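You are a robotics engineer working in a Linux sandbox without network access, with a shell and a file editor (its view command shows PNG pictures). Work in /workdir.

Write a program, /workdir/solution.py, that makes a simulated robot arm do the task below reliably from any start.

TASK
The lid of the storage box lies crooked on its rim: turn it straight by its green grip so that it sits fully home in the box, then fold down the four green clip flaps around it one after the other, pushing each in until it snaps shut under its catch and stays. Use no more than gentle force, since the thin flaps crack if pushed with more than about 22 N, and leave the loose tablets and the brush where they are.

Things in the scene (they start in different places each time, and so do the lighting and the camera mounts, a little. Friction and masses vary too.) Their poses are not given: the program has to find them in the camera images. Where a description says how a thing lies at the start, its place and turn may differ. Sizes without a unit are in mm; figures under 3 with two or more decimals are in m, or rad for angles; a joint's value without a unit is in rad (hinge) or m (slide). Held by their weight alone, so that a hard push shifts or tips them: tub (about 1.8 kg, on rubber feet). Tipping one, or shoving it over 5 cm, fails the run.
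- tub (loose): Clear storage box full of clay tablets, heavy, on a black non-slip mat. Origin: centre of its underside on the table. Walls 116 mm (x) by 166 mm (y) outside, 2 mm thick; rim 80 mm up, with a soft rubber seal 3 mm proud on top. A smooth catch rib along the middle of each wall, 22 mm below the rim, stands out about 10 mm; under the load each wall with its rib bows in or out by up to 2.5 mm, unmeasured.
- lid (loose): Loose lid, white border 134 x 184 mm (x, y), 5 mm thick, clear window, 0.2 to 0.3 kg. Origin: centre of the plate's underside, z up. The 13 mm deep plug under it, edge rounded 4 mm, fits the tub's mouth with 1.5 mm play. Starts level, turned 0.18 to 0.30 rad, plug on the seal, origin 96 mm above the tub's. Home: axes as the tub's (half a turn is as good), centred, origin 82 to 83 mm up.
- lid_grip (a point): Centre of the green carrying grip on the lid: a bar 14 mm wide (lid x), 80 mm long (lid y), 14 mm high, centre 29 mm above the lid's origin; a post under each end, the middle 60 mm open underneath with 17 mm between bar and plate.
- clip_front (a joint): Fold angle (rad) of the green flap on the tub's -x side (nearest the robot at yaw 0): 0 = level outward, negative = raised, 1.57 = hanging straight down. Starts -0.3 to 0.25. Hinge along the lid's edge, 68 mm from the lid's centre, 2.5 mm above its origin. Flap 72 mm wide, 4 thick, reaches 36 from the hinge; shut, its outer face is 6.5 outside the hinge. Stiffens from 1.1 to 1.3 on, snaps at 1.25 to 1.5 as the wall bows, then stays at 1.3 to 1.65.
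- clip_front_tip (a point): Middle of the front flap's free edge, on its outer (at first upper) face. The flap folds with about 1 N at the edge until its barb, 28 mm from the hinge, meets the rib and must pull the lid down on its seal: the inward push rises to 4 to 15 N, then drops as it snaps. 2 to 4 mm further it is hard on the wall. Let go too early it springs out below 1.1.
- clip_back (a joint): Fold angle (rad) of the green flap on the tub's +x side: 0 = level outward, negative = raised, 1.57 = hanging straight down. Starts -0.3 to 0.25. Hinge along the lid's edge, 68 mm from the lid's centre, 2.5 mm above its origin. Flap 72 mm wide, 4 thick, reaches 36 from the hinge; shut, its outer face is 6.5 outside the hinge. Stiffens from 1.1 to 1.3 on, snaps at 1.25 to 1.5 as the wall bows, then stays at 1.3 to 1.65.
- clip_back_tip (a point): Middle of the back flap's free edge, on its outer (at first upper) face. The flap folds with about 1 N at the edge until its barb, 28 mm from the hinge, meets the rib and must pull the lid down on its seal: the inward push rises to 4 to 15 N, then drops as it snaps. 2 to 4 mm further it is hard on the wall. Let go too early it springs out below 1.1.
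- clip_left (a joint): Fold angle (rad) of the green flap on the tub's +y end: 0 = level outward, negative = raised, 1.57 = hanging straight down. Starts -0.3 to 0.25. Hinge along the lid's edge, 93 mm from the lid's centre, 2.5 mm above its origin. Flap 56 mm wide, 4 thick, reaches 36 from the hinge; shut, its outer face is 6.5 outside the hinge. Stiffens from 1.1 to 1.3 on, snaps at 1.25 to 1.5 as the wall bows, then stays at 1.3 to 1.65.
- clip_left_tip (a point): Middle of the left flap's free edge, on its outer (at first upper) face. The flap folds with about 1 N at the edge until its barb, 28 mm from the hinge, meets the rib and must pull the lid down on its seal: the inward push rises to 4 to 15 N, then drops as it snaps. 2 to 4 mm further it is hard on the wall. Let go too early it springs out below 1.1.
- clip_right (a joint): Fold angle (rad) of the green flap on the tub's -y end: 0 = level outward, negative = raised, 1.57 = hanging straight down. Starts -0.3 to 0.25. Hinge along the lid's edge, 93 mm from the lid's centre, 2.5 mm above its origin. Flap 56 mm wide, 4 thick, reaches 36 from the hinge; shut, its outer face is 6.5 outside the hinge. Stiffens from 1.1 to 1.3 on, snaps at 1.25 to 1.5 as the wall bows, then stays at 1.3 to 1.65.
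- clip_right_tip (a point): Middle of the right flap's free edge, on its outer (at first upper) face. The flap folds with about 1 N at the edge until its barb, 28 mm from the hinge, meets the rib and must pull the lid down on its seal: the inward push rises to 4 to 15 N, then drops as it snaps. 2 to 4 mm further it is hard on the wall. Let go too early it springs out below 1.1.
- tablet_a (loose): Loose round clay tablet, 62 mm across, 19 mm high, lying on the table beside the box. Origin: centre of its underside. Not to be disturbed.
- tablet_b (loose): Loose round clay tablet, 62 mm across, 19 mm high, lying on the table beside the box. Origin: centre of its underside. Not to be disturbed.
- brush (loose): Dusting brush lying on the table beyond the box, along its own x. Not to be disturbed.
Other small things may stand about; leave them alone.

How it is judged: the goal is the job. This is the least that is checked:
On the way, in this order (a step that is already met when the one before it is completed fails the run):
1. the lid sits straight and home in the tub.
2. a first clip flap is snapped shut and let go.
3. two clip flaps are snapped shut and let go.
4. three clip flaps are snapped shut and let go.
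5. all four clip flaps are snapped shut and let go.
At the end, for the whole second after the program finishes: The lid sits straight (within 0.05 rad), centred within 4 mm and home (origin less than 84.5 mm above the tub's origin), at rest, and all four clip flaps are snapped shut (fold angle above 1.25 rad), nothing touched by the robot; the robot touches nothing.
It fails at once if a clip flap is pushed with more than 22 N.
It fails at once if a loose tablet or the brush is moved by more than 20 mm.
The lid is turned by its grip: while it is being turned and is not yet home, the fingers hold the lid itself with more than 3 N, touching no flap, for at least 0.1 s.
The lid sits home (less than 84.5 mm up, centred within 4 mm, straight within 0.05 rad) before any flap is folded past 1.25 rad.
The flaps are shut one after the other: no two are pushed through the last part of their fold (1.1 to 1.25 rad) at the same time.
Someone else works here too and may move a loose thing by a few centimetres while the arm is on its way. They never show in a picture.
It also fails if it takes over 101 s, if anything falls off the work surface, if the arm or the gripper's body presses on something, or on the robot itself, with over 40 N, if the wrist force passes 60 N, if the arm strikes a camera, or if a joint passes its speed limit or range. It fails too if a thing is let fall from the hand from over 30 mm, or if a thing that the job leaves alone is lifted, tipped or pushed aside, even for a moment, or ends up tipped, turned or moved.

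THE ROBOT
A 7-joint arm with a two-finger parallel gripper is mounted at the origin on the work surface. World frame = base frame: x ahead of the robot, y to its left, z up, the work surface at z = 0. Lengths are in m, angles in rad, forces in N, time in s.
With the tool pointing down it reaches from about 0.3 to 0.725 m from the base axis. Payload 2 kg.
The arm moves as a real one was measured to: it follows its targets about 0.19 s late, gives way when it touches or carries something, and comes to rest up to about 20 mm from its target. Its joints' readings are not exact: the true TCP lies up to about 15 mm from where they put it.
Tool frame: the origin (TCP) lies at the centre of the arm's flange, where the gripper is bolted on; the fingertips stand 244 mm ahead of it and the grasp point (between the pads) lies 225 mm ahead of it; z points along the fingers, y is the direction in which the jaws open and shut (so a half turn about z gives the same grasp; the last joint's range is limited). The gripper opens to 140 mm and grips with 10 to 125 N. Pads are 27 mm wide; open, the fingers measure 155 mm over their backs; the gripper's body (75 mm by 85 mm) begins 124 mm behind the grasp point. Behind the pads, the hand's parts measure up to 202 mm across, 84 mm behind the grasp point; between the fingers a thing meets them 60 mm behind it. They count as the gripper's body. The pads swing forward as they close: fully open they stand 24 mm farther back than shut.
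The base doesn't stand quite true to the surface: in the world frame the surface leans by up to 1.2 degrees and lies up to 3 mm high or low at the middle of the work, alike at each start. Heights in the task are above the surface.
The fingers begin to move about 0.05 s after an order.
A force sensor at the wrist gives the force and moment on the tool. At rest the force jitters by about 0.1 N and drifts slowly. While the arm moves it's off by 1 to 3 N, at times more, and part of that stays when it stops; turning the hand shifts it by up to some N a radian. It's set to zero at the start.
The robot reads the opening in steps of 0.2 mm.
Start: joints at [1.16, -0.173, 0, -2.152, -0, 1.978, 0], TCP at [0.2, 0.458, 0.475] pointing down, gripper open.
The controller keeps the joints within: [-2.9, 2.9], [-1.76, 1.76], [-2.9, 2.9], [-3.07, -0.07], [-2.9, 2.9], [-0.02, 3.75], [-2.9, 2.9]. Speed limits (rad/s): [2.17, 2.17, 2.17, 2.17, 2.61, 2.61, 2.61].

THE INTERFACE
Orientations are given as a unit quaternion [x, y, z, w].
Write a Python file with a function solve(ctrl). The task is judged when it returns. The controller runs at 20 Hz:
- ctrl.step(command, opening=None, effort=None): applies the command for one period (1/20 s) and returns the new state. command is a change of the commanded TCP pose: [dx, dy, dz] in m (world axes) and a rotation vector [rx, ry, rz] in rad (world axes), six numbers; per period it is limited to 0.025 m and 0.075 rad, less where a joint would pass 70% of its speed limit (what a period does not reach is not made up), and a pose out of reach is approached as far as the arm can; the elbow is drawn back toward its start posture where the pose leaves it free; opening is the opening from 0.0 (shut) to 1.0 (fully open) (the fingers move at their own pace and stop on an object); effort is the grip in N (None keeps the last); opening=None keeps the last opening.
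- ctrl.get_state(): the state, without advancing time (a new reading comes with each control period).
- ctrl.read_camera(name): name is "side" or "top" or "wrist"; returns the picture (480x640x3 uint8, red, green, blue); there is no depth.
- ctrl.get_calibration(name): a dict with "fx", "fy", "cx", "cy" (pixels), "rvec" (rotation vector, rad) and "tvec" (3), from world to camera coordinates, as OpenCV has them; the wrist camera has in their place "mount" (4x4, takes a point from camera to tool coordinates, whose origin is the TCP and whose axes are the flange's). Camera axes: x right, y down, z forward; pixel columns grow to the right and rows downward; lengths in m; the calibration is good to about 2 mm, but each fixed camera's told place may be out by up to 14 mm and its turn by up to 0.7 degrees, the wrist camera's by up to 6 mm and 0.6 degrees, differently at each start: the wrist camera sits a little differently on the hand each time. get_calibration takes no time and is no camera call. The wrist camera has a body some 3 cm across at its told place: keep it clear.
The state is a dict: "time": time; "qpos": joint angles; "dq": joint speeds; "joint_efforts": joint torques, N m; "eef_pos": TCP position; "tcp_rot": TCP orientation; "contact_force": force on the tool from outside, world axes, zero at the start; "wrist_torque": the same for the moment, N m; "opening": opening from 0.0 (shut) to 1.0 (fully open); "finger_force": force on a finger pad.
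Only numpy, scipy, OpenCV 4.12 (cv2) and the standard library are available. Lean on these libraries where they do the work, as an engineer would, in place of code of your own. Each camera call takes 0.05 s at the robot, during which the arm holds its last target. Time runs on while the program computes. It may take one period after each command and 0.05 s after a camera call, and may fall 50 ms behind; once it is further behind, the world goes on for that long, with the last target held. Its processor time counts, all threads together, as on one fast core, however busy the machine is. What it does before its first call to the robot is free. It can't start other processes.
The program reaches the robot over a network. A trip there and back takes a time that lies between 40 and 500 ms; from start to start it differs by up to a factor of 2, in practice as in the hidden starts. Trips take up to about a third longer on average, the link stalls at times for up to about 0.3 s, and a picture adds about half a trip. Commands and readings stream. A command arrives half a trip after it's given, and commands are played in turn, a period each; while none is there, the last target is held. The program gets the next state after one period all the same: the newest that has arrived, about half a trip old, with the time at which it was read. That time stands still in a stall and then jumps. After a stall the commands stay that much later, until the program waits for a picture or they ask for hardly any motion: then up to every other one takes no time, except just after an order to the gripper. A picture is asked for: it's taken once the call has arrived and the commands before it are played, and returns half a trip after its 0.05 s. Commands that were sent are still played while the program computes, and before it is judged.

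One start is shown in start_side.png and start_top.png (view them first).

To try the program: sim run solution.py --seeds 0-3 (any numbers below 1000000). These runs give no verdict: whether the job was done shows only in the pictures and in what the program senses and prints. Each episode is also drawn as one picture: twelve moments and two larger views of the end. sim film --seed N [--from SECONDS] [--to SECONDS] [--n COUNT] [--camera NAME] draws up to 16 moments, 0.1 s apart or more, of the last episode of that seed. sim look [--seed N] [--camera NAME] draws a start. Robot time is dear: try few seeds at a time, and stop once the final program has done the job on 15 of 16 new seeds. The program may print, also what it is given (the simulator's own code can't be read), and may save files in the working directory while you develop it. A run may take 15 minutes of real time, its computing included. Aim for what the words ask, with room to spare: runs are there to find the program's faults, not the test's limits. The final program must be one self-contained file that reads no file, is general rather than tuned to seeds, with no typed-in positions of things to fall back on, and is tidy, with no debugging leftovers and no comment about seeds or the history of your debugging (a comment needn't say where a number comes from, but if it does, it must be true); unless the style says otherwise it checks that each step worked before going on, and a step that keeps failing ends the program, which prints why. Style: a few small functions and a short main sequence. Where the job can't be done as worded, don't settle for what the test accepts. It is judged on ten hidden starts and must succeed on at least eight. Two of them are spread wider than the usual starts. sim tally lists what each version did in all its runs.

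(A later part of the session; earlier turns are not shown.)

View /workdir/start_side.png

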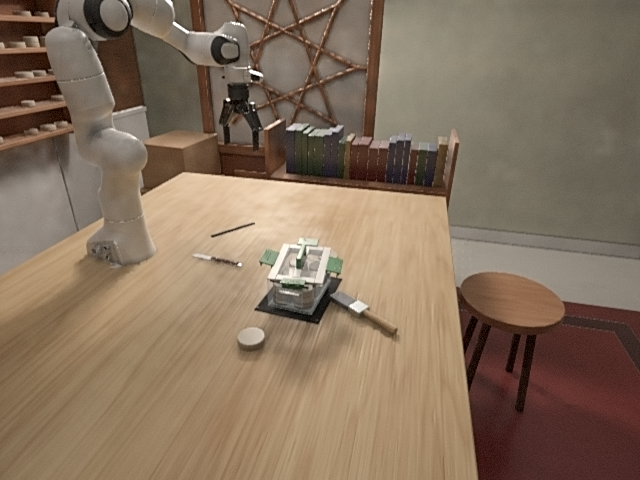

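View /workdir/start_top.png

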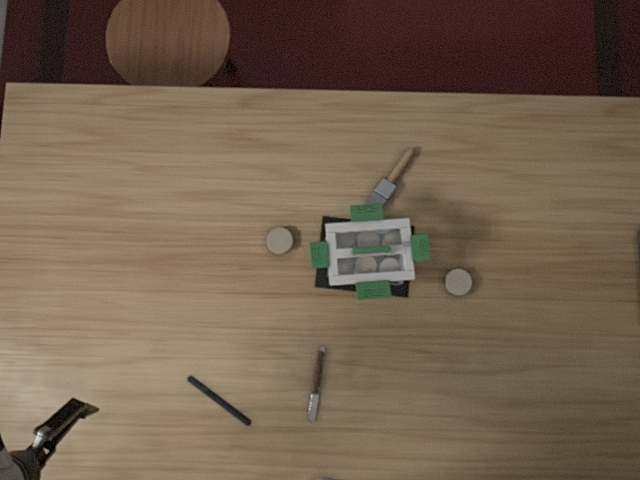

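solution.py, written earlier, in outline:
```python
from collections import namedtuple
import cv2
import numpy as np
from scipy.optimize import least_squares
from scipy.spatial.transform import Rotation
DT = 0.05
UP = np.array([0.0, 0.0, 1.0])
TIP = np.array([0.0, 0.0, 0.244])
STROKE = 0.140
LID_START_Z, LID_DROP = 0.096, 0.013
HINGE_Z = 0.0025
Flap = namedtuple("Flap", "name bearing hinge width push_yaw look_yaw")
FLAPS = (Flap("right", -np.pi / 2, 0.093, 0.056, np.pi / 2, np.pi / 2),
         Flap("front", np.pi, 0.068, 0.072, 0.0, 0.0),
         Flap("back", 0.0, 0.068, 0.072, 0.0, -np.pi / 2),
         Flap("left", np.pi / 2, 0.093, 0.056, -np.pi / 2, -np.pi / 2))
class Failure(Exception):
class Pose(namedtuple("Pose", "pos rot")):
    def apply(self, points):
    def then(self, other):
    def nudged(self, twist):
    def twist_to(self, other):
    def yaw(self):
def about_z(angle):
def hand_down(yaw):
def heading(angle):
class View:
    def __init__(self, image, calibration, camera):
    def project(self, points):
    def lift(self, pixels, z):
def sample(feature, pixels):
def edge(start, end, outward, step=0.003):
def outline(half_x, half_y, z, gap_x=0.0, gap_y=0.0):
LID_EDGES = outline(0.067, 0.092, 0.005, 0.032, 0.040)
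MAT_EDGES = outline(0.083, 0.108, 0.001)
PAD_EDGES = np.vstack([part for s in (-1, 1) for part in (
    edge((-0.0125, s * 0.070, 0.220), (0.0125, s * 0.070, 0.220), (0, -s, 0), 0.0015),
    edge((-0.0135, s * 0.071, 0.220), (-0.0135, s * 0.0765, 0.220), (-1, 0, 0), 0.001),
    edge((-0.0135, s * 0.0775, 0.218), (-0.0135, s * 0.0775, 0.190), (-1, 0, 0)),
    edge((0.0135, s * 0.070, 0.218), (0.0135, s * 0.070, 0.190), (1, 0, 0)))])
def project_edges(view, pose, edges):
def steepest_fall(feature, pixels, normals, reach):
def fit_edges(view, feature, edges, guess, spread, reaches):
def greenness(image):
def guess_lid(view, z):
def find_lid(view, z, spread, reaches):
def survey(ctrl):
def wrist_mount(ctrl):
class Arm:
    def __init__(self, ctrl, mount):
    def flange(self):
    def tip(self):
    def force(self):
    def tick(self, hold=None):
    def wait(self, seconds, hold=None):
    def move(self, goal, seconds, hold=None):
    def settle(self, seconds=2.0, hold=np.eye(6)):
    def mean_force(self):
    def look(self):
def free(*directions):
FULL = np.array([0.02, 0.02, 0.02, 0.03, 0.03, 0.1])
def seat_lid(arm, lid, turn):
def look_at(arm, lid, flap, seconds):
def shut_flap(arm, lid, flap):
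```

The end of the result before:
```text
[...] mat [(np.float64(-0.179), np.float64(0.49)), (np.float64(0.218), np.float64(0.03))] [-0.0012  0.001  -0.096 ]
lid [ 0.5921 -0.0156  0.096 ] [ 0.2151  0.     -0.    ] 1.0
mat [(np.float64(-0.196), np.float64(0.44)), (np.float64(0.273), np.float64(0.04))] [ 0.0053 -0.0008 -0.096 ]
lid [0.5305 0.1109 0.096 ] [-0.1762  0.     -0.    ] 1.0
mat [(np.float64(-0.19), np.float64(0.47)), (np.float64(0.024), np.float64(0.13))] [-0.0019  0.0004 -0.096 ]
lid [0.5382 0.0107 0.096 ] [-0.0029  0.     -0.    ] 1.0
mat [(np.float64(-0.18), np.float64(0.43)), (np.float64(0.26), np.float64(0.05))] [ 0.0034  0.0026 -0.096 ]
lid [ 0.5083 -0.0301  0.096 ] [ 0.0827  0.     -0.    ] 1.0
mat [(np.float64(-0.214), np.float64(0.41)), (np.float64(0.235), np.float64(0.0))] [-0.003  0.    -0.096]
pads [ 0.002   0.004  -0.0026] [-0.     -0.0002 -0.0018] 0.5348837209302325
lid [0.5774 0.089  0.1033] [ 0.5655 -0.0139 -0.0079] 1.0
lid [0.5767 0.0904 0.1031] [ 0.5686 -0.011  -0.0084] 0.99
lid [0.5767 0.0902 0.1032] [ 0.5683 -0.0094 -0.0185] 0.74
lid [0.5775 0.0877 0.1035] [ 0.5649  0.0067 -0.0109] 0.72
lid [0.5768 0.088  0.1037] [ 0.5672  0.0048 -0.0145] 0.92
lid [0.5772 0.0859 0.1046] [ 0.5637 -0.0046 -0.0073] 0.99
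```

```bash
cd /workdir; cat solution.py harness.txt > dev.py; sim run dev.py --seeds 1
```

```text
seed 1: ran (94.14 s, 0.12 s of it while the program computed)
  peaks (forces smoothed over 0.04 s; joint_speed as a share of its limit): {'wrist_N': 17.65, 'joint_speed': 0.54}
  printed:
    tag a6dc
    lid [0.5582 0.1153 0.096 ] [ 0.5819  0.     -0.    ] 1.0
    mat [(np.float64(-0.222), np.float64(0.46)), (np.float64(0.256), np.float64(0.07))] [-0.001  0.002 -0.096]
    pads [ 0.002   0.004  -0.0025] [-0.0001 -0.0001 -0.0026] 0.5348837209302325
    lid [0.5766 0.0901 0.1033] [ 0.5658 -0.0114 -0.0088] 0.98
    lid [0.577  0.0895 0.1035] [ 0.5659 -0.0104 -0.0095] 0.98
    settled 9.07 [-0.0019 -0.0008  0.0017 -0.002  -0.      0.0008] [ 0.0002  0.0023  0.0052  0.0162 -0.0237  0.0015]
    settled 12.67 [-0.0017 -0.0017  0.0003 -0.0062  0.0046  0.0006] [ 0.0121 -0.0025  0.0025 -0.0105 -0.0178  0.0054]
    grip 0.012084000000000001 42.27387607097626 [-0.9672 -0.1791  0.8552] [-0.0023 -0.0011  0.0001 -0.0042  0.0052 -0.0014]
    settled 16.38 [-0.0009  0.0002  0.0044  0.0003 -0.0016 -0.0113] [ 0.0049 -0.0051  0.0025 -0.0215 -0.0046 -0.0151]
    turned -0.004341647875603594 [ 0.0653 -0.6055 -2.7463]
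    pressed -0.01433616522352918 [-2.3759 -0.7784  8.6228] [-0.0002  0.0006 -0.0178  0.0026 -0.0085  0.0016]
    lid [0.578  0.0887 0.0906] [ 0.3395 -0.0106 -0.0101] 1.0
    settled 25.13 [ 0.0006  0.0004 -0.0002  0.0005 -0.0013  0.0001] [ 0.0133  0.0018  0.0023  0.018  -0.0246  0.018 ]
    fold right 25.3333 hinge [0.6089 0.0011 0.0943] out [ 0.3331 -0.9429  0.    ] zero [0.9754 1.2941 0.1566]
    settled 28.62 [ 0.0005 -0.0004 -0.0011 -0.0029  0.0008  0.0016] [ 0.0052  0.0003 -0.0008  0.0019 -0.0218  0.0189]
    push 28.625
    release 35.4833
    lid [0.5771 0.0881 0.0901] [ 0.3349 -0.0065 -0.0117] 1.0
    settled 44.1 [ 0.0009 -0.0013  0.0008  0.0092  0.0108  0.0065] [-0.0004 -0.002   0.0049 -0.0179 -0.0181 -0.0078]
    fold front 44.3167 hinge [0.5129 0.0658 0.0924] out [-0.9444 -0.3287  0.    ] zero [-1.0364 -0.2353 -0.1365]
    settled 47.58 [ 0.0002  0.0002 -0.0011  0.0005  0.0009 -0.0022] [ 0.0026  0.0028 -0.0021  0.0114 -0.0117  0.0114]
    push 47.575
    release 53.35
    lid [0.5776 0.0889 0.09  ] [ 0.3371 -0.0206 -0.0101] 1.0
    settled 61.78 [-0.004  -0.0001  0.0042  0.0059 -0.0163  0.0012] [ 0.0002 -0.005   0.007  -0.029   0.0006 -0.0185]
    fold back 61.9833 hinge [0.6417 0.1115 0.0936] out [0.9436 0.331  0.    ] zero [-1.3044 -0.2458  0.1933]
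    settled 65.28 [ 0.0038  0.0016 -0.0009  0.0028 -0.0008 -0.0005] [ 0.0019 -0.0021 -0.0006 -0.0111 -0.0123 -0.0183]
    push 65.2833
    release 71.5333
    lid [0.5764 0.0887 0.0905] [ 0.3367 -0.0047 -0.0142] 1.0
    settled 78.96 [-0.0003  0.0006 -0.0001  0.0032 -0.0041  0.0001] [-0.0046 -0.0014  0.0059 -0.0007 -0.0394 -0.0169]
    fold left 79.1667 hinge [0.5456 0.1765 0.0916] out [-0.3304  0.9438  0.    ] zero [-2.3897  2.0433  0.0487]
    settled 82.42 [ 0.0003 -0.0007 -0.0012 -0.0004 -0.     -0.0004] [ 0.0023  0.0041 -0.0015  0.0045 -0.0179 -0.0166]
    push 82.4167
    release 88.3083
    lid [0.5777 0.0891 0.0905] [ 0.336  -0.0066 -0.0151] 1.0
seed 1 drawn, picture: /workdir/pics/film_2_1.png
1 run
```

View /workdir/pics/film_2_1.png

```bash
cd /workdir; cat > an.py <<'E'
import pickle,sys,cv2,numpy as np
from scipy.spatial.transform import Rotation as R
np.set_printoptions(precision=1, suppress=True, linewidth=200)
log,pics,cal,s0=pickle.load(open(f'd/{sys.argv[1]}.pkl','rb'))
a=[p[1][...,::-1] for p in pics if p[0]=='wrist'][1:]
while len(a)%3:a.append(a[0]*0)
cv2.imwrite('m.png',np.vstack([np.hstack(a[i:i+3]) for i in range(0,len(a),3)]))
F=[([0.6089,0.0011,0.0943],[0.3331,-0.9429,0],[0.9754,1.2941,0.1566],25.3,37),([0.5129,0.0658,0.0924],[-0.9444,-0.3287,0],[-1.0364,-0.2353,-0.1365],44.3,55),([0.6417,0.1115,0.0936],[0.9436,0.331,0],[-1.3044,-0.2458,0.1933],62,73),([0.5456,0.1765,0.0916],[-0.3304,0.9438,0],[-2.3897,2.0433,0.0487],79.1,90)]
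for h,o,z,t0,t1 in F:
    h,o,z=map(np.array,(h,o,z)); print('----'); B=np.array([o,np.cross([0,0,1],o),[0,0,1]])
    for i,(c,op,s) in enumerate(log):
        if t0<s['time']<t1 and i%3==0:
            r=R.from_quat(s['tcp_rot']); p=B@(s['eef_pos']+r.apply([0,0,.244])-h)*1000-[13.5,0,0]
            print('%.2f'%s['time'],p,B@(s['contact_force']-z),'%.3f'%(r.apply([0,0,1])@o))
E
python3 an.py a6dc
```

View /workdir/m.png

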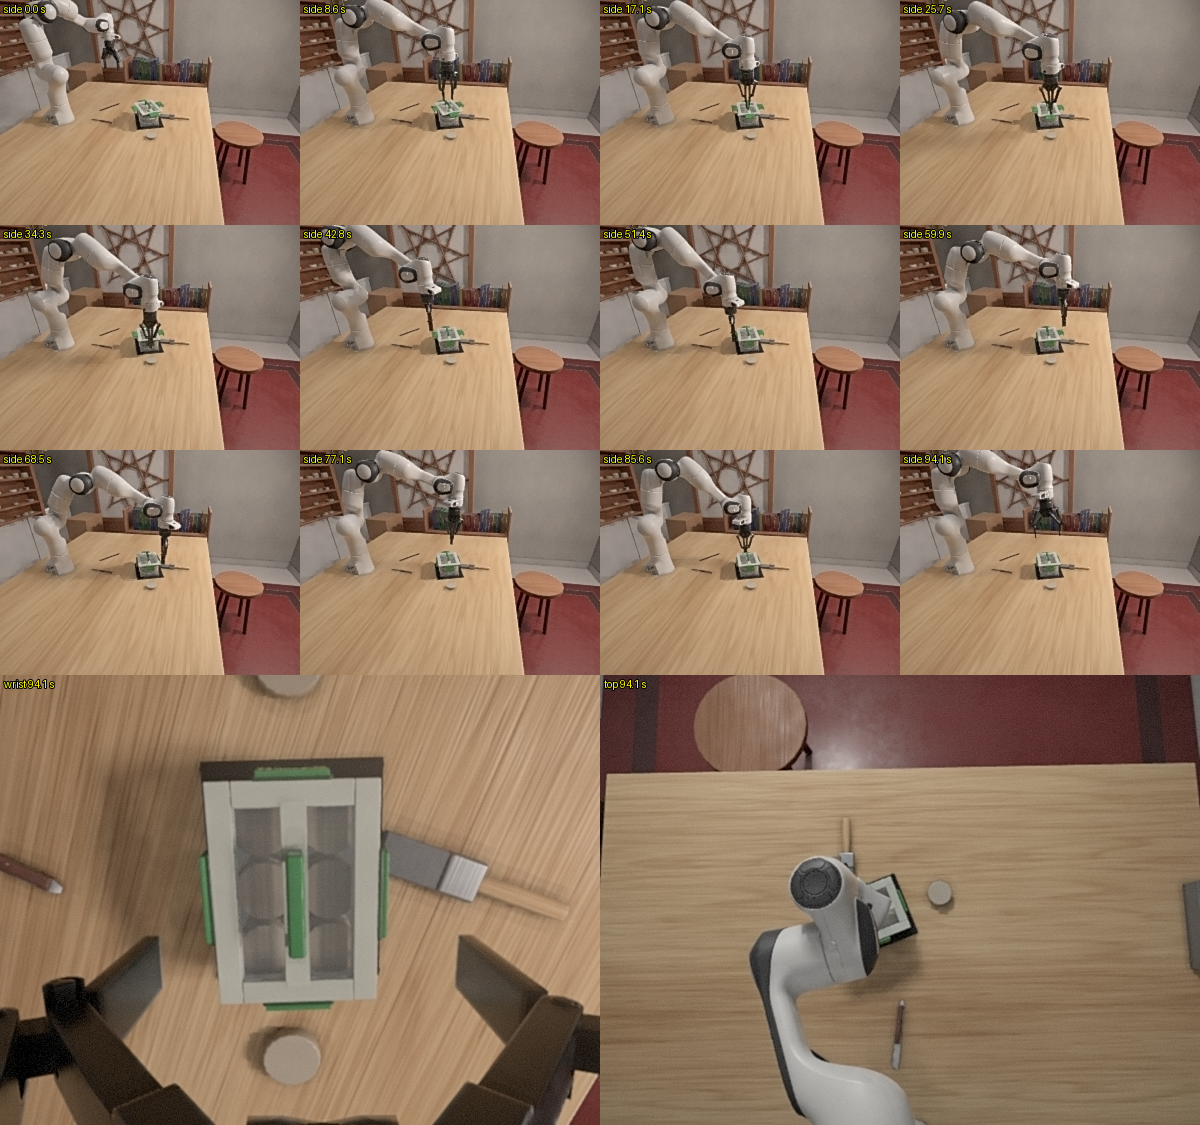

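```text
----
25.44 [21.9  0.7 34.8] [ 0.  -0.2  0. ] -0.063
25.59 [21.7  0.9 34.8] [-0.2 -0.2 -0.1] -0.063
25.73 [21.6  1.2 34.6] [ 0.2  0.1 -0. ] -0.064
25.88 [21.8  1.8 32.9] [-0.2 -0.1 -0.1] -0.064
26.04 [22.3  2.7 28.8] [ 0.5 -0.1  0.1] -0.064
26.18 [23.1  3.8 23.5] [-0.1 -0.2 -0.2] -0.064
26.32 [23.9  4.9 17.1] [0.1 0.5 0. ] -0.064
26.48 [24.6  5.4  8.7] [-0.  -0.  -0.4] -0.063
26.64 [24.7  4.7 -0.4] [0.1 0.  0.6] -0.063
26.79 [24.8  4.  -8.2] [ 0.1 -0.1  0.7] -0.062
26.80 [24.8  4.  -8.6] [ 0.5 -0.5  0.9] -0.062
27.08 [ 24.7   1.6 -21.8] [ 0.5 -0.1  0.2] -0.061
27.24 [ 24.6   0.9 -26.3] [ 0.2 -0.   0.4] -0.061
27.38 [ 24.3  -0.2 -30.9] [-0. -0. -0.] -0.061
27.53 [ 24.   -1.  -35.4] [ 0.3 -0.2 -0.2] -0.061
27.67 [ 23.8  -1.3 -37.6] [ 0.5 -0.2  0.1] -0.062
27.83 [ 23.8  -1.2 -37.9] [ 0.4 -0.1  0.1] -0.062
27.99 [ 23.8  -1.2 -37.9] [ 0.3 -0.1  0.1] -0.062
28.13 [ 23.7  -1.2 -37.9] [ 0.5 -0.2  0.1] -0.063
28.28 [ 23.7  -1.1 -38. ] [ 0.6 -0.1  0.1] -0.063
28.44 [ 23.7  -0.8 -38.2] [ 1.  -0.1  0.2] -0.063
28.58 [ 23.5  -0.4 -38.7] [ 1.  -0.2 -0. ] -0.062
28.74 [ 23.2  -0.1 -39.3] [ 0.6 -0.3 -0.1] -0.062
28.88 [ 23.    0.2 -39.8] [ 0.7 -0.3 -0.1] -0.063
29.03 [ 22.5   0.3 -40.3] [ 0.8 -0.2 -0. ] -0.063
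29.18 [ 21.6   0.3 -40.9] [ 0.8 -0.2 -0.6] -0.063
29.32 [ 20.6   0.5 -41.5] [ 1.4 -0.7 -1.1] -0.064
29.48 [ 19.2   0.8 -42.1] [ 1.  -0.4 -0.8] -0.064
29.64 [ 17.2   1.3 -42.5] [ 1.2 -0.2 -0.6] -0.065
29.79 [ 15.5   1.7 -42.8] [ 1.1 -0.5 -0.8] -0.067
29.93 [ 14.   2. -43.] [ 1.2 -0.4 -0.8] -0.067
30.08 [ 12.5   2.3 -43.3] [ 1.1 -0.7 -0.4] -0.068
30.24 [ 12.    2.3 -43.6] [ 1.1 -0.4 -0.6] -0.067
30.39 [ 11.7   2.4 -43.8] [ 1.3 -0.6 -0.4] -0.066
30.53 [ 11.5   2.4 -43.9] [ 1.8 -0.2 -0.8] -0.064
30.68 [ 11.4   2.4 -43.8] [ 2.4  0.2 -1.5] -0.060
30.82 [ 11.3   2.3 -43.7] [ 3.3  0.4 -2.2] -0.056
30.98 [ 11.2   2.2 -43.4] [ 4.3  0.5 -2.4] -0.052
31.14 [ 10.9   2.  -42.7] [ 4.6  0.2 -2.9] -0.050
31.28 [ 10.6   1.7 -41.9] [ 5.4  0.3 -2.8] -0.049
31.43 [ 10.3   1.3 -40.9] [ 5.8  0.3 -2.7] -0.048
31.58 [ 10.    1.  -40.2] [ 6.   0.2 -3.2] -0.048
31.73 [  9.7   0.8 -39.9] [ 6.2  0.1 -3.2] -0.048
31.89 [  9.5   0.7 -39.8] [ 6.6  0.6 -3.5] -0.048
32.03 [  9.3   0.7 -39.9] [ 7.   0.6 -4. ] -0.048
32.18 [  9.2   0.7 -39.9] [ 7.5  0.8 -4.2] -0.048
32.33 [  8.9   0.6 -40.1] [ 7.7  0.6 -4.1] -0.048
32.48 [  6.4   0.7 -40.3] [ 1.7 -1.1 -0.6] -0.049
32.64 [  3.8   0.8 -39.7] [ 7.4 -0.1 -3.1] -0.048
32.78 [  3.8   0.8 -39.7] [ 7.4 -0.3 -2.9] -0.048
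32.93 [  3.8   0.8 -39.7] [ 7.5 -0.1 -2.7] -0.048
33.09 [  3.8   0.8 -39.7] [ 7.6 -0.  -2.8] -0.049
33.23 [  3.7   0.8 -39.7] [ 7.9  0.  -2.6] -0.049
33.39 [  3.6   0.8 -39.7] [ 8.4  0.2 -2.7] -0.049
33.52 [  3.6   0.7 -39.7] [ 8.5  0.3 -2.8] -0.049
33.68 [  3.5   0.7 -39.8] [ 9.4  0.3 -2.7] -0.049
33.84 [  3.5   0.7 -39.8] [ 9.5  0.3 -2.9] -0.049
33.98 [  3.4   0.7 -39.8] [10.1  0.4 -2.9] -0.049
34.12 [  3.4   0.7 -39.8] [10.9  0.4 -3. ] -0.049
34.28 [  3.3   0.7 -39.8] [11.5  0.4 -3. ] -0.049
34.43 [  3.2   0.7 -39.8] [12.3  0.4 -3. ] -0.049
34.58 [  3.1   0.7 -39.9] [12.9  0.5 -3.1] -0.050
34.73 [  3.1   0.6 -39.9] [13.6  0.6 -3.5] -0.050
34.88 [  3.    0.6 -39.9] [14.1  0.7 -3.5] -0.050
35.03 [  2.9   0.6 -40. ] [14.9  0.8 -4. ] -0.050
35.18 [  2.8   0.6 -40. ] [15.5  0.9 -4. ] -0.051
35.34 [  2.7   0.6 -40. ] [16.1  1.1 -4.2] -0.051
35.48 [  2.7   0.6 -40. ] [16.6  1.1 -4.3] -0.051
35.64 [  2.7   0.6 -40.1] [16.7  1.1 -4.3] -0.051
35.79 [  2.7   0.6 -40. ] [16.2  1.  -4.3] -0.051
35.94 [  3.1   0.4 -40. ] [12.4  1.1 -3.8] -0.055
36.08 [  3.5  -0.6 -40. ] [ 8.4  1.8 -2.9] -0.065
36.23 [  4.3  -4.2 -38.7] [ 3.3  0.9 -1.6] -0.081
36.38 [  6.3 -10.2 -35.2] [ 0.2 -0.2  0.1] -0.102
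36.54 [ 16.4 -12.1 -31.7] [-0.5 -0.3 -0. ] -0.108
36.68 [ 26.  -10.5 -31.7] [ 1.2 -0.4  0.6] -0.106
36.83 [ 28.7  -8.7 -33.8] [ 0.  -0.3 -0.3] -0.107
36.98 [ 29.   -8.  -34.6] [ 0.5 -0.6 -0.5] -0.107
----
44.32 [22.5 -1.2 34.3] [ 0.1  0.1 -0.2] -0.067
44.48 [22.7 -0.4 34.3] [ 0.1 -0.1  0.1] -0.067
44.61 [22.7 -0.1 34.3] [ 0.1  0.2 -0.2] -0.067
44.77 [22.8 -0.  34.3] [ 0.  -0.  -0.4] -0.067
44.92 [22.8  0.4 34.3] [ 0.3  0.1 -0.1] -0.068
45.07 [23.2  0.7 33.8] [ 0.3 -0.1  0.3] -0.067
45.23 [25.1  0.6 29.7] [0.5 0.1 0.5] -0.059
45.37 [25.9  0.5 23.3] [-0.2 -0.2  0.7] -0.054
45.52 [26.1  0.6 15. ] [ 0.7 -0.2  0.1] -0.051
45.67 [26.   0.9  6.1] [0.8 0.1 0.8] -0.050
45.83 [25.6  1.1 -2.1] [ 0.3 -0.   0.8] -0.051
45.96 [24.7  1.3 -9. ] [ 0.4 -0.3  0.9] -0.053
46.10 [ 24.5   1.5 -16.1] [ 0.2 -0.8  0.4] -0.055
46.27 [ 24.5   1.7 -23.7] [ 0.7 -0.1  0.8] -0.056
46.42 [ 24.5   1.6 -29.3] [ 0.5 -0.6  0.2] -0.057
46.57 [ 24.5   1.5 -32.9] [ 0.4  0.2 -0.1] -0.057
46.72 [ 24.4   1.4 -34.2] [0.5 0.1 0.1] -0.058
46.87 [ 24.4   1.5 -34.2] [0.4 0.1 0.3] -0.058
47.02 [ 24.4   1.4 -34.3] [ 0.5 -0.2  0.5] -0.058
47.17 [ 24.3   1.2 -34.9] [ 0.7 -0.2  0.3] -0.059
47.33 [ 24.2   0.9 -36.3] [ 0.7 -0.1  0.4] -0.060
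47.48 [ 24.2   0.4 -37.9] [0.6 0.1 0.5] -0.061
47.62 [ 24.2   0.1 -39.2] [0.3 0.2 0.4] -0.061
47.77 [ 24.2  -0.  -40.2] [ 0.2 -0.1  0.5] -0.060
47.92 [ 24.1  -0.2 -40.8] [0.4 0.  0.6] -0.060
48.06 [ 24.1  -0.4 -41.2] [0.4 0.2 0.8] -0.060
48.21 [ 24.   -0.6 -41.6] [0.1 0.2 0.7] -0.060
48.37 [ 24.   -0.8 -41.9] [ 0.4 -0.   0.7] -0.060
48.52 [ 23.7  -0.8 -42. ] [0.5 0.5 0.4] -0.060
48.67 [ 23.2  -0.8 -42.3] [ 1.6  0.  -0.1] -0.060
48.83 [ 22.1  -0.8 -42.9] [ 1.4 -0.2 -0.1] -0.059
48.96 [ 20.1  -0.7 -42.6] [ 1.4  0.2 -0. ] -0.060
49.12 [ 17.3  -0.4 -41.7] [ 1.1  0.1 -0.2] -0.063
49.27 [ 15.4  -0.1 -41.4] [ 1.9 -0.5 -0.1] -0.065
49.42 [ 14.8  -0.1 -41.8] [ 2.9 -0.1 -0.5] -0.064
49.57 [ 14.1  -0.1 -42.4] [ 3.3 -0.3 -0.3] -0.063
49.73 [ 13.2  -0.1 -43.1] [ 4.2 -0.1 -0.4] -0.063
49.88 [ 12.7  -0.1 -43.4] [ 4.9  0.2 -0.3] -0.060
50.02 [ 12.5  -0.1 -43.5] [ 5.  -0.1 -0.7] -0.056
50.17 [ 12.1  -0.1 -43.8] [ 5.2  0.  -1.3] -0.053
50.30 [  8.6   0.2 -42.5] [ 1.6 -0.2 -0.8] -0.056
50.47 [  7.7   0.2 -41.5] [ 5.7 -0.  -0. ] -0.054
50.62 [  7.7   0.2 -41.5] [ 5.9  0.2 -0.8] -0.053
50.77 [  7.6   0.3 -41.4] [ 6.5  0.2 -0.5] -0.052
50.92 [  7.5   0.3 -41.4] [ 6.9  0.3 -0.3] -0.051
51.07 [  7.5   0.2 -41.4] [ 7.4  0.2 -0.3] -0.050
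51.22 [  7.4   0.2 -41.5] [ 8.1  0.5 -0.4] -0.049
51.37 [  7.3   0.2 -41.5] [ 8.8  0.7 -0.1] -0.048
51.51 [  7.3   0.1 -41.5] [ 9.5  0.9 -0.1] -0.048
51.67 [  7.2   0.1 -41.5] [10.1  1.   0.1] -0.048
51.83 [  7.1   0.1 -41.5] [10.7  1.2  0.3] -0.048
51.97 [  7.1   0.  -41.5] [11.2  1.1  0.3] -0.048
52.12 [  7.    0.1 -41.5] [11.9  1.3  0.4] -0.048
52.27 [  7.    0.  -41.5] [12.5  1.6  0.4] -0.048
52.41 [  6.9   0.  -41.5] [13.   1.5  0.4] -0.048
52.57 [  6.9   0.1 -41.4] [13.5  1.6  0.8] -0.048
52.71 [  6.8   0.1 -41.4] [14.3  1.5  1. ] -0.048
52.86 [  6.7   0.1 -41.4] [14.7  1.6  1.1] -0.047
53.02 [  6.7   0.1 -41.4] [15.4  1.6  1.2] -0.047
53.17 [  6.6   0.1 -41.4] [15.8  1.7  1.4] -0.047
53.33 [  6.6   0.1 -41.4] [16.3  1.5  1.8] -0.047
53.48 [  6.6   0.1 -41.4] [16.4  1.5  1.6] -0.047
53.61 [  6.6   0.2 -41.4] [16.3  1.3  1.8] -0.047
53.77 [  6.6   0.2 -41.4] [16.2  0.8  1.7] -0.047
53.91 [  7.    0.2 -41.5] [12.3  0.6  2.2] -0.047
54.05 [  7.3   0.1 -41.6] [ 8.4  0.2 -0.6] -0.053
54.22 [  7.7   0.1 -40.9] [ 2.9 -0.8 -1.6] -0.074
54.38 [  9.    1.  -35.3] [-0.1 -0.   0.1] -0.103
54.52 [ 16.    1.4 -29.4] [ 0.5 -0.2  0.3] -0.116
54.67 [ 23.    1.1 -26.9] [ 0.6 -0.   0.2] -0.119
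54.83 [ 25.7   0.7 -26.3] [ 0.4  0.1 -0.3] -0.119
54.96 [ 24.6   0.9 -24.1] [ 0.3 -0.2 -1.1] -0.123
----
62.08 [26.8 -1.4 34. ] [-0.2 -0.   0.1] -0.073
62.23 [27.2 -1.5 35.8] [ 0.4  0.  -0.1] -0.070
62.39 [25.7 -1.3 35.6] [ 0.1  0.1 -0.3] -0.072
62.50 [24.7 -1.2 34.2] [ 0.2 -0.2 -0.2] -0.072
62.68 [23.3 -0.9 29.3] [ 0.3 -0.4  0.3] -0.069
62.83 [22.4 -0.7 23.2] [ 0.4 -0.1 -0.1] -0.066
62.99 [21.6 -0.6 15.7] [ 0.5 -0.1  0.2] -0.064
63.13 [20.6 -0.3  9. ] [ 0.5 -0.2  0.2] -0.062
63.28 [20.2 -0.2  2.7] [ 1.  -0.1  0.6] -0.058
63.43 [19.9 -0.1 -2.7] [0.6 0.  0.6] -0.054
63.59 [18.7 -0.  -9. ] [0.3 0.2 0.6] -0.055
63.73 [ 18.8  -0.  -15.4] [ 0.6 -0.2  1. ] -0.056
63.88 [ 19.3  -0.  -22.6] [0.8 0.2 0.4] -0.057
64.03 [ 19.3  -0.  -28.7] [ 0.7 -0.2 -0.1] -0.060
64.18 [ 19.1   0.  -32.7] [0.6 0.  0.3] -0.062
64.33 [ 19.    0.  -34.2] [ 0.2 -0.4  0.3] -0.063
64.48 [ 19.    0.  -34.2] [ 0.2 -0.5  0.8] -0.063
64.63 [ 19.    0.1 -34.2] [ 0.5 -0.2  0.5] -0.063
64.79 [ 19.    0.  -34.4] [ 0.2 -0.2  0.6] -0.063
64.94 [ 19.1   0.  -35.4] [ 0.  -0.1  0.5] -0.063
65.09 [ 19.5  -0.1 -37.1] [ 0.3 -0.   0.5] -0.062
65.23 [ 19.8  -0.2 -38.6] [ 0.5 -0.   0. ] -0.062
65.38 [ 20.1  -0.4 -39.9] [ 0.5  0.2 -0.1] -0.061
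65.54 [ 20.4  -0.6 -40.6] [0.3 0.3 0.1] -0.061
65.68 [ 20.6  -0.7 -40.7] [0.3 0.6 0.3] -0.060
65.83 [ 20.8  -0.9 -40.7] [0.  0.3 0.2] -0.059
65.98 [ 20.8  -1.1 -41.4] [ 0.3 -0.1  0.1] -0.059
66.13 [ 20.7  -1.2 -42.5] [ 0.5 -0.2  0.1] -0.058
66.28 [ 20.4  -1.2 -43.6] [0.6 0.4 0.3] -0.057
66.42 [ 19.9  -1.2 -44.5] [0.4 0.1 0.5] -0.058
66.59 [ 19.   -1.2 -45.2] [1.1 0.1 0.1] -0.059
66.74 [ 18.4  -1.1 -45.1] [ 1.2  0.3 -0.4] -0.058
66.88 [ 17.5  -1.  -44.2] [ 1.6  0.1 -1. ] -0.057
67.04 [ 17.5  -1.  -42.7] [ 2.1 -0.  -1.2] -0.054
67.18 [ 17.6  -1.  -41.4] [ 3.1  0.1 -1.4] -0.050
67.33 [ 17.5  -1.  -40.5] [ 3.3 -0.1 -1.6] -0.048
67.48 [ 17.5  -0.9 -39.9] [ 3.9 -0.  -2.2] -0.046
67.63 [ 17.4  -0.9 -39.9] [ 4.5 -0.1 -2.6] -0.045
67.78 [ 17.2  -0.9 -40.1] [ 5.  -0.3 -2.7] -0.045
67.93 [ 17.1  -0.9 -40.2] [ 5.6 -0.6 -2.8] -0.045
68.09 [ 16.9  -0.9 -40.4] [ 6.2 -0.5 -2.9] -0.045
68.23 [ 16.7  -0.9 -40.5] [ 6.6 -0.3 -2.9] -0.046
68.38 [ 16.5  -0.9 -40.6] [ 7.  -0.3 -3.3] -0.046
68.54 [ 16.3  -0.9 -40.8] [ 7.5 -0.5 -3.7] -0.046
68.68 [ 16.2  -0.9 -40.9] [ 7.9 -0.6 -3.9] -0.046
68.84 [ 16.   -0.8 -41. ] [ 8.2 -0.7 -4.3] -0.047
68.98 [ 15.8  -0.9 -41.1] [ 8.5 -0.6 -4.4] -0.047
69.12 [ 15.7  -0.8 -41.3] [ 9.1 -1.  -4.5] -0.047
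69.29 [ 15.5  -0.8 -41.4] [ 9.6 -1.1 -4.9] -0.047
69.43 [ 15.3  -0.8 -41.5] [10.2 -1.  -5.1] -0.048
69.59 [ 15.2  -0.8 -41.5] [10.7 -1.1 -5.5] -0.048
69.73 [ 15.   -0.8 -41.5] [10.4 -0.9 -5.3] -0.048
69.88 [ 14.8  -0.8 -41.5] [11.9 -1.3 -6.6] -0.048
70.03 [ 14.7  -0.7 -41.5] [12.7 -1.3 -6.8] -0.048
70.17 [ 14.7  -0.8 -41.5] [13.2 -1.3 -7.3] -0.048
70.32 [ 14.5  -0.7 -41.5] [12.3 -0.9 -6.6] -0.048
70.48 [  8.8   0.1 -40.6] [13.5 -0.7 -5.4] -0.059
70.63 [  8.9   0.4 -37.9] [13.1 -0.4 -6.7] -0.056
70.78 [  8.9   0.5 -37.9] [13.9 -0.7 -6.6] -0.056
70.93 [  8.8   0.5 -37.9] [14.4 -0.6 -6.5] -0.056
71.08 [  8.8   0.5 -37.9] [14.9 -0.8 -6.4] -0.054
71.23 [  8.8   0.5 -37.9] [15.5 -0.8 -6.6] -0.051
71.38 [  8.7   0.5 -37.9] [15.8 -0.8 -6.4] -0.049
71.53 [  8.7   0.5 -37.9] [16.3 -0.7 -6.5] -0.047
71.68 [  8.7   0.5 -37.9] [16.5 -0.8 -6.3] -0.046
71.84 [  8.7   0.5 -37.9] [16.5 -0.7 -6.2] -0.046
71.98 [  8.8   0.5 -37.8] [15.9 -0.8 -6.8] -0.046
72.13 [  9.1   0.5 -37.7] [11.4 -0.1 -6.2] -0.049
72.27 [  9.4   0.4 -37.6] [ 7.5 -0.2 -4. ] -0.069
72.43 [ 10.    0.5 -36.8] [ 2.5 -0.2 -1.8] -0.104
72.58 [ 12.6   0.8 -34.9] [-0.1  0.4  0.2] -0.133
72.74 [ 22.7   0.7 -34.9] [1.  0.6 0.7] -0.135
72.88 [ 28.4   0.7 -37.4] [ 0.3  0.2 -0. ] -0.130
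----
79.17 [21.4  2.8 35.6] [-0.2  0.   0.1] -0.064
79.31 [21.4  3.9 35.7] [-0.  0.  0.] -0.064
79.46 [21.4  4.3 35.7] [-0.  -0.3 -0. ] -0.064
79.61 [21.4  4.4 35.6] [-0.1 -0.1  0.1] -0.064
79.76 [21.4  4.9 34.7] [-0.2 -0.4  0.2] -0.064
79.92 [21.4  5.6 32.2] [0.4 0.4 0.5] -0.064
80.05 [21.6  5.3 27.5] [0.4 0.3 0.7] -0.064
80.22 [22.   4.1 18.9] [0.1 0.2 0.4] -0.063
80.37 [22.3  2.9 10.1] [ 0.3 -0.3  0.4] -0.063
80.51 [22.6  2.   2. ] [ 0.7 -0.   0.6] -0.063
80.66 [23.   0.5 -5.4] [0.3 1.  0.9] -0.063
80.82 [ 23.5  -1.  -13. ] [0.7 0.5 0.8] -0.062
80.97 [ 24.   -2.  -20.3] [0.7 0.7 0.6] -0.062
81.12 [ 24.3  -2.2 -26.5] [ 0.1 -0.3  0.4] -0.061
81.26 [ 24.4  -1.9 -30.9] [-0.4  0.5  0.7] -0.061
81.42 [ 24.5  -1.3 -33.6] [0.2 0.2 0. ] -0.061
81.57 [ 24.5  -1.2 -33.9] [0.2 0.2 0.5] -0.061
81.71 [ 24.5  -1.2 -33.9] [0.3 0.2 0.3] -0.061
81.86 [ 24.5  -1.3 -33.9] [0.2 0.  0.5] -0.061
82.01 [ 24.6  -1.2 -34.6] [0.2 0.2 0.2] -0.060
82.16 [ 24.7  -0.7 -36. ] [0.2 0.4 0.3] -0.060
82.31 [ 24.8  -0.3 -37.7] [0.5 0.3 0.2] -0.060
82.44 [ 24.8   0.  -39. ] [0.3 0.5 0.2] -0.060
82.61 [ 24.9   0.3 -40.1] [0.2 0.7 0.1] -0.059
82.62 [ 24.9   0.3 -40.2] [0.1 0.6 0.3] -0.059
82.92 [ 24.9   0.4 -40.8] [0.1 0.1 0.4] -0.059
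83.05 [ 24.9   0.4 -40.8] [0.2 0.2 0.2] -0.059
83.22 [ 24.7   0.3 -40.8] [0.9 0.3 0.2] -0.059
83.36 [ 24.2   0.4 -40.9] [ 1.1  0.  -0.4] -0.060
83.49 [ 23.1   0.4 -41.1] [ 1.1  0.4 -0.5] -0.060
83.61 [ 21.9   0.3 -41.1] [ 1.4  0.4 -0.7] -0.061
83.81 [ 20.6   0.3 -41.2] [ 2.3  0.3 -0.8] -0.061
83.97 [ 20.5   0.3 -41.2] [ 2.6  0.4 -1. ] -0.061
84.11 [ 20.4   0.3 -41.2] [ 3.1  0.3 -1.4] -0.061
84.24 [ 20.2   0.2 -41.3] [ 3.8  0.6 -1.6] -0.061
84.42 [ 19.8   0.2 -41.6] [ 4.6  0.2 -1.9] -0.061
84.56 [ 19.4   0.2 -41.8] [ 5.2  0.5 -2.5] -0.061
84.69 [ 19.1   0.2 -42. ] [ 5.9  0.2 -2.6] -0.061
84.86 [ 18.6   0.2 -42.3] [ 6.8  0.3 -3. ] -0.061
84.99 [ 18.3   0.2 -42.5] [ 7.2  0.1 -3.4] -0.061
85.15 [ 18.    0.2 -42.7] [ 7.9  0.2 -3.5] -0.060
85.30 [ 17.9   0.2 -42.7] [ 8.6  0.2 -4.1] -0.058
85.46 [ 17.7   0.3 -42.8] [ 9.1  0.1 -4.2] -0.055
85.61 [ 17.5   0.3 -42.8] [ 9.7  0.2 -4.7] -0.053
85.76 [ 12.1   0.1 -42.7] [13.4  1.9 -1.2] -0.054
85.91 [ 12.4   0.  -42.7] [ 8.8  1.8 -0.2] -0.049
86.07 [ 12.4   0.  -42.7] [ 8.7  1.7 -0.6] -0.049
86.20 [ 12.3   0.  -42.7] [ 9.3  1.8 -0.7] -0.049
86.34 [ 12.3   0.  -42.6] [ 9.6  1.8 -0.8] -0.049
86.51 [ 12.3   0.  -42.6] [10.2  2.1 -1.4] -0.049
86.65 [ 12.2  -0.  -42.6] [10.5  2.2 -1.9] -0.049
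86.82 [ 12.2  -0.  -42.5] [11.1  2.2 -2.1] -0.049
86.97 [ 12.1  -0.1 -42.5] [11.6  2.4 -2.7] -0.049
87.11 [ 12.1  -0.1 -42.5] [11.9  2.4 -2.5] -0.049
87.25 [ 12.   -0.1 -42.4] [12.5  2.5 -3. ] -0.049
87.42 [ 12.   -0.1 -42.3] [12.8  2.7 -3. ] -0.049
87.57 [ 11.9  -0.1 -42.3] [13.3  2.5 -3.5] -0.049
87.70 [ 11.9  -0.2 -42.2] [13.8  2.7 -3.2] -0.049
87.85 [ 11.8  -0.2 -42.1] [14.9  2.9 -4. ] -0.049
88.02 [ 11.7  -0.3 -42.1] [16.   2.8 -4.3] -0.050
88.15 [ 11.6  -0.2 -42.1] [16.5  3.2 -4.3] -0.050
88.31 [ 11.6  -0.3 -42.1] [17.1  3.2 -4.7] -0.050
88.46 [ 11.6  -0.3 -42.1] [17.   3.3 -4.7] -0.051
88.61 [ 11.6  -0.3 -42. ] [16.7  3.5 -4.2] -0.052
88.77 [ 11.8  -0.7 -41.4] [13.5  3.5 -3.9] -0.056
88.91 [ 12.2  -0.8 -41.2] [ 9.7  3.1 -4. ] -0.064
89.04 [ 12.7  -1.6 -39.9] [ 5.1  1.5 -2.9] -0.076
89.22 [ 14.4  -4.8 -34. ] [ 0.1  0.5 -0.1] -0.094
89.35 [ 20.2  -6.7 -29.9] [-0.2 -0.2  0.6] -0.098
89.49 [ 28.9  -6.1 -29. ] [ 0.8  0.5 -0.3] -0.097
89.64 [ 32.4  -5.1 -29.3] [ 0.3 -0.1 -0.2] -0.096
89.81 [ 32.3  -4.9 -29.3] [ 0.3  0.2 -0.2] -0.097
89.96 [ 31.7  -4.7 -25.6] [ 0.   0.3 -1.3] -0.098
```

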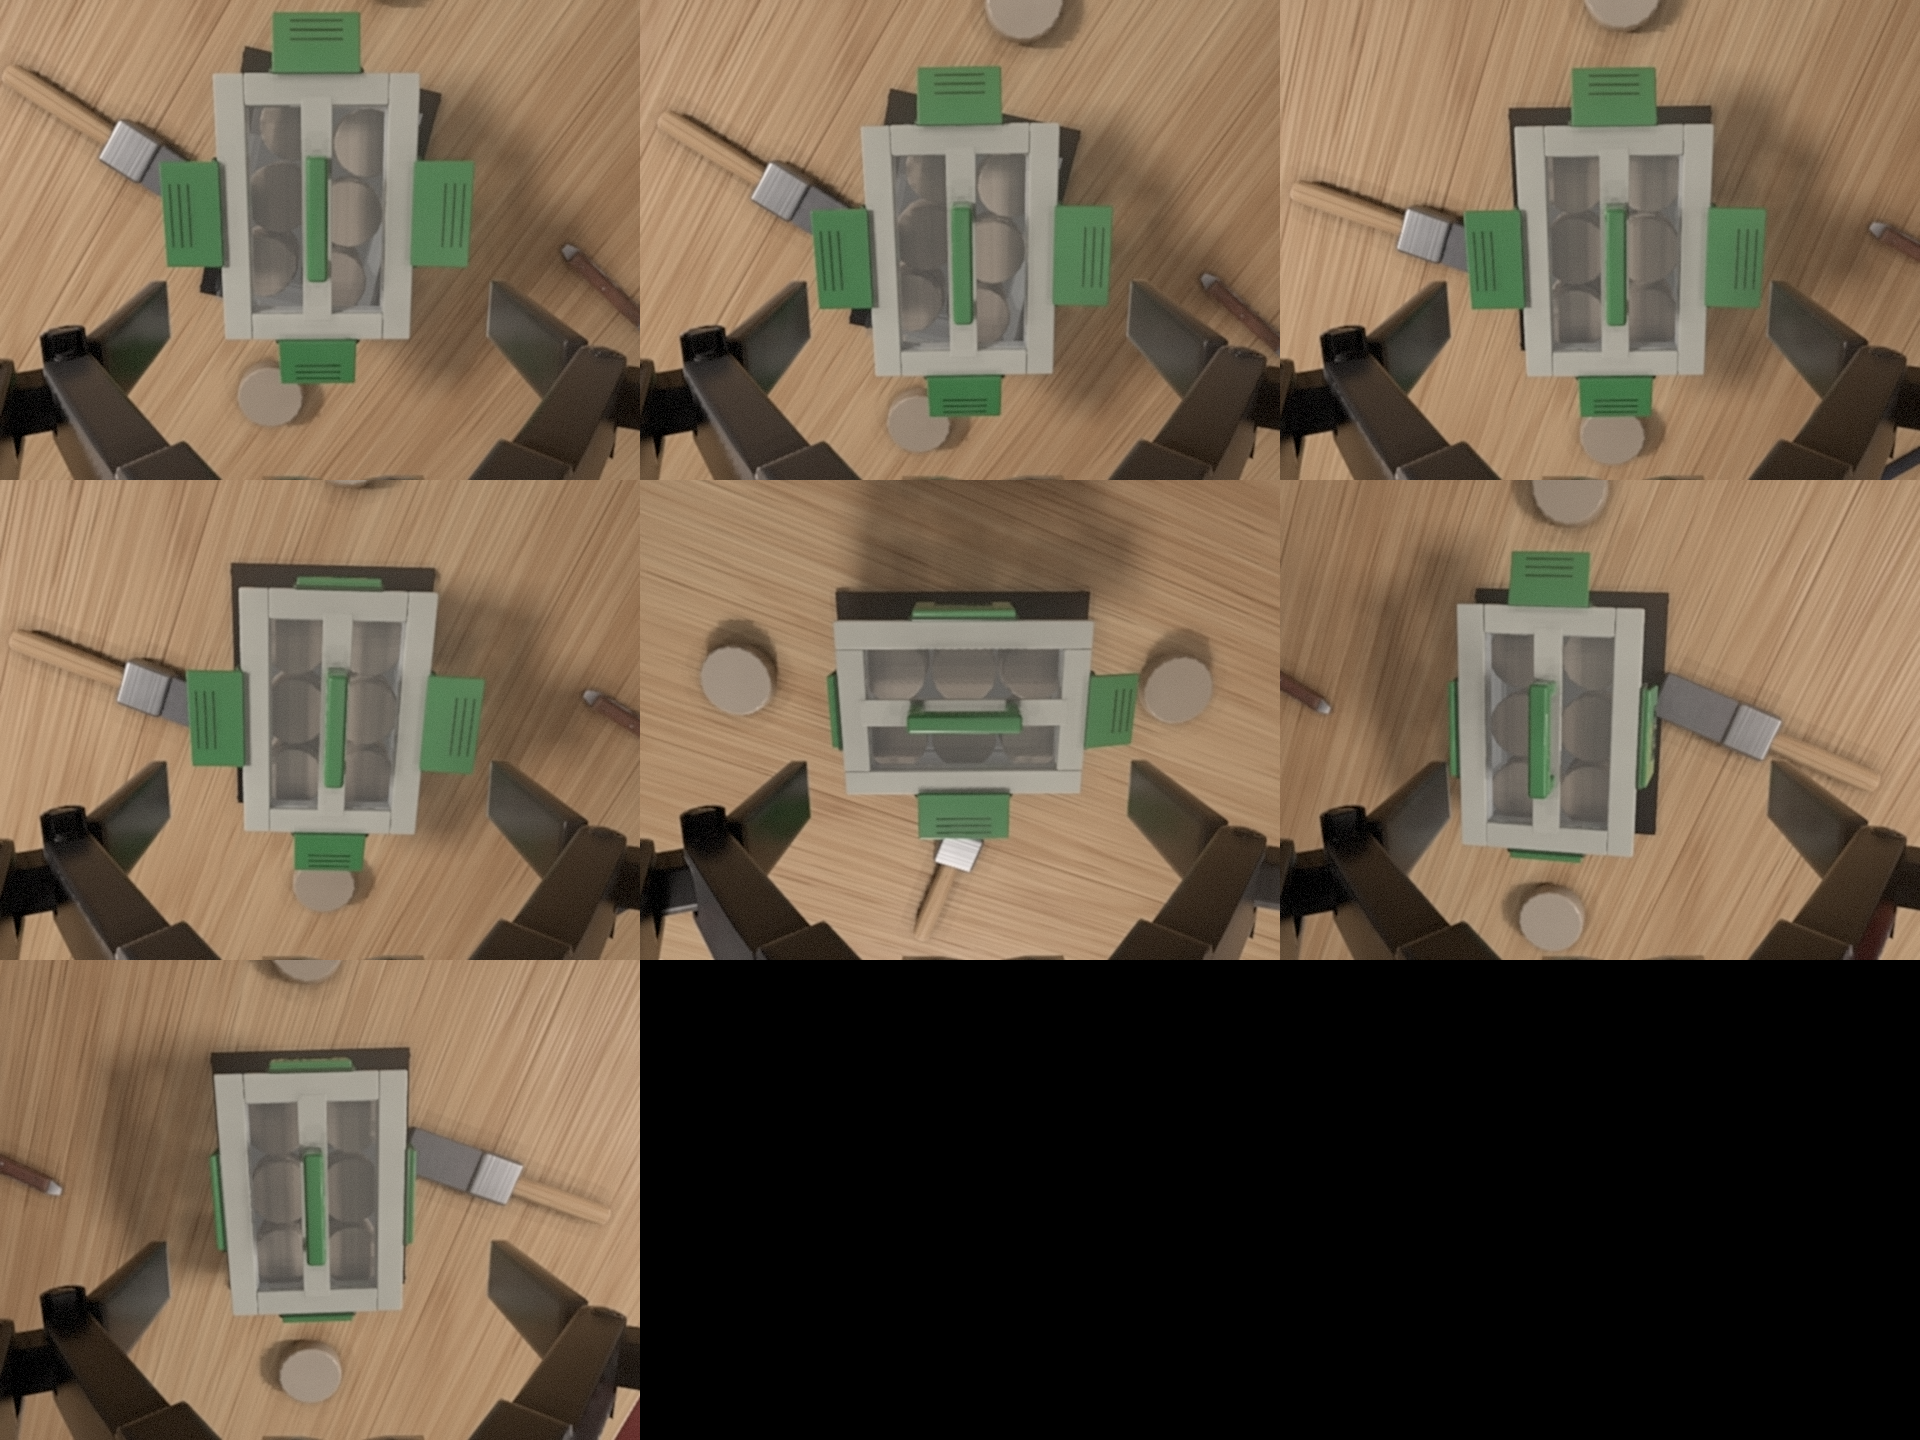

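```bash
cd /workdir; cat > t1.py <<'E'
import pickle,cv2,sys,numpy as np, solution as S
from solution import *
np.set_printoptions(precision=4, suppress=True, linewidth=200)
log,pics,cal,s0=pickle.load(open('d/a6dc.pkl','rb'))
class C:
    def get_calibration(s,n): return cal[n]
    def read_camera(s,n): return [p for p in pics if p[0]==n][0][1]
m=S.wrist_mount(C())
def flap_angle(view,lid,flap):
    green=greenness(view.image)
    angles=np.arange(-0.5,1.7,0.02)
    out=heading(flap.bearing); side=np.cross(UP,out)
    across=np.linspace(-.35,.35,9)[:,None]*flap.width*side
    res=[]
    for a in angles:
        along=np.cos(a)*out-np.sin(a)*UP; normal=np.sin(a)*out+np.cos(a)*UP
        tip=flap.hinge*out+HINGE_Z*UP+.036*along+.0065*normal+across
        i,o=(sample(green,view.project(lid.apply(tip+k*out))[None]) for k in(-.0015,.0015))
        res.append(np.median(i-o))
    return angles[np.argmax(res)].round(2),int(max(res))
for n,w,s in pics[2:]:
    v=S.View(w,cal['wrist'],S.Pose(s['eef_pos'],S.Rotation.from_quat(s['tcp_rot'])).then(m)); lid=S.find_lid(v,.096,S.FULL,(12,6,3,2))
    h=.096 if lid.pos[2]>.1 else .083
    value=v.image.max(axis=2).astype(np.float32); dark=-np.minimum(value,.6*np.median(value))
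    for turn in (-.24,0,.24):
        mat,sup=fit_edges(v,dark,MAT_EDGES,Pose(lid.apply(-h*UP),lid.rot*about_z(turn)),np.array([.01,.01,0,0,0,.1]),(12,6,3,2))
        print('   ',round(mat.yaw-lid.yaw,3),lid.rot.inv().apply(mat.pos-lid.pos),round(sup,2))
    print('   flaps',[flap_angle(v,lid,f) for f in FLAPS],'dq',abs(s['dq']).max())
E
python3 t1.py | sed 's/np.float64//g'
```

```text
pads [ 0.002   0.004  -0.0025] [-0.0001 -0.0001 -0.0026] 0.5348837209302325
lid [0.5766 0.0901 0.1033] [ 0.5658 -0.0114 -0.0088] 0.98
    -0.226 [-0.0012  0.0001 -0.096 ] 0.13
    -0.002 [ 0.0036 -0.0004 -0.096 ] 0.05
    -0.003 [ 0.0036  0.0011 -0.096 ] 0.06
   flaps [((-0.34), 51), ((-0.12), 38), ((-0.28), 52), ((0.22), 38)] dq 0.10102229312533853
lid [0.577  0.0895 0.1035] [ 0.5659 -0.0112 -0.0087] 0.98
    -0.226 [-0.0013  0.0004 -0.096 ] 0.17
    -0.008 [ 0.0026  0.0094 -0.0959] 0.08
    -0.01 [ 0.0026  0.0092 -0.0959] 0.08
   flaps [((-0.2), 47), ((-0.12), 36), ((-0.3), 50), ((0.24), 36)] dq 0.06951305546109421
lid [0.578  0.0887 0.0906] [ 0.3395 -0.0106 -0.01  ] 1.0
    -0.001 [ 0.0018  0.0006 -0.083 ] 0.29
    -0.001 [ 0.0018  0.0006 -0.083 ] 0.28
    -0.001 [ 0.0018  0.0006 -0.083 ] 0.29
   flaps [((-0.2), 47), ((-0.14), 36), ((-0.24), 32), ((0.22), 30)] dq 0.0016515609077871526
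lid [0.5771 0.0881 0.0901] [ 0.3349 -0.0065 -0.0117] 1.0
    0.003 [ 0.0021  0.0005 -0.083 ] 0.38
    0.003 [ 0.0021  0.0005 -0.083 ] 0.39
    0.003 [ 0.0021  0.0005 -0.083 ] 0.39
   flaps [((1.58), 25), ((-0.24), 35), ((-0.22), 32), ((0.24), 28)] dq 0.0033892729157469605
lid [0.5776 0.0889 0.09  ] [ 0.3371 -0.0206 -0.01  ] 1.0
    0.001 [-0.0011 -0.0086 -0.0831] 0.37
    0.001 [-0.0012 -0.0085 -0.0831] 0.37
    0.001 [-0.0012 -0.0085 -0.0831] 0.37
   flaps [((1.3), 41), ((1.66), 22), ((-0.04), 20), ((0.2), 35)] dq 0.0026704071920054698
lid [0.5764 0.0887 0.0905] [ 0.3367 -0.0048 -0.0142] 1.0
    -0.229 [-0.0046  0.01   -0.0829] 0.06
    -0.001 [ 0.0021  0.0013 -0.083 ] 0.37
    -0.001 [ 0.0021  0.0013 -0.083 ] 0.37
   flaps [((1.08), 39), ((1.14), 33), ((1.56), 13), ((-0.26), 44)] dq 0.009509763925574559
lid [0.5777 0.0891 0.0905] [ 0.336  -0.0066 -0.0151] 1.0
    -0.095 [ 0.0023 -0.0003 -0.083 ] 0.11
    -0.001 [-0.0035  0.0018 -0.083 ] 0.34
    0.082 [-0.0021  0.0008 -0.083 ] 0.07
   flaps [((1.04), 37), ((1.34), 36), ((1.34), 31), ((1.56), 25)] dq 0.011925185892341842
```

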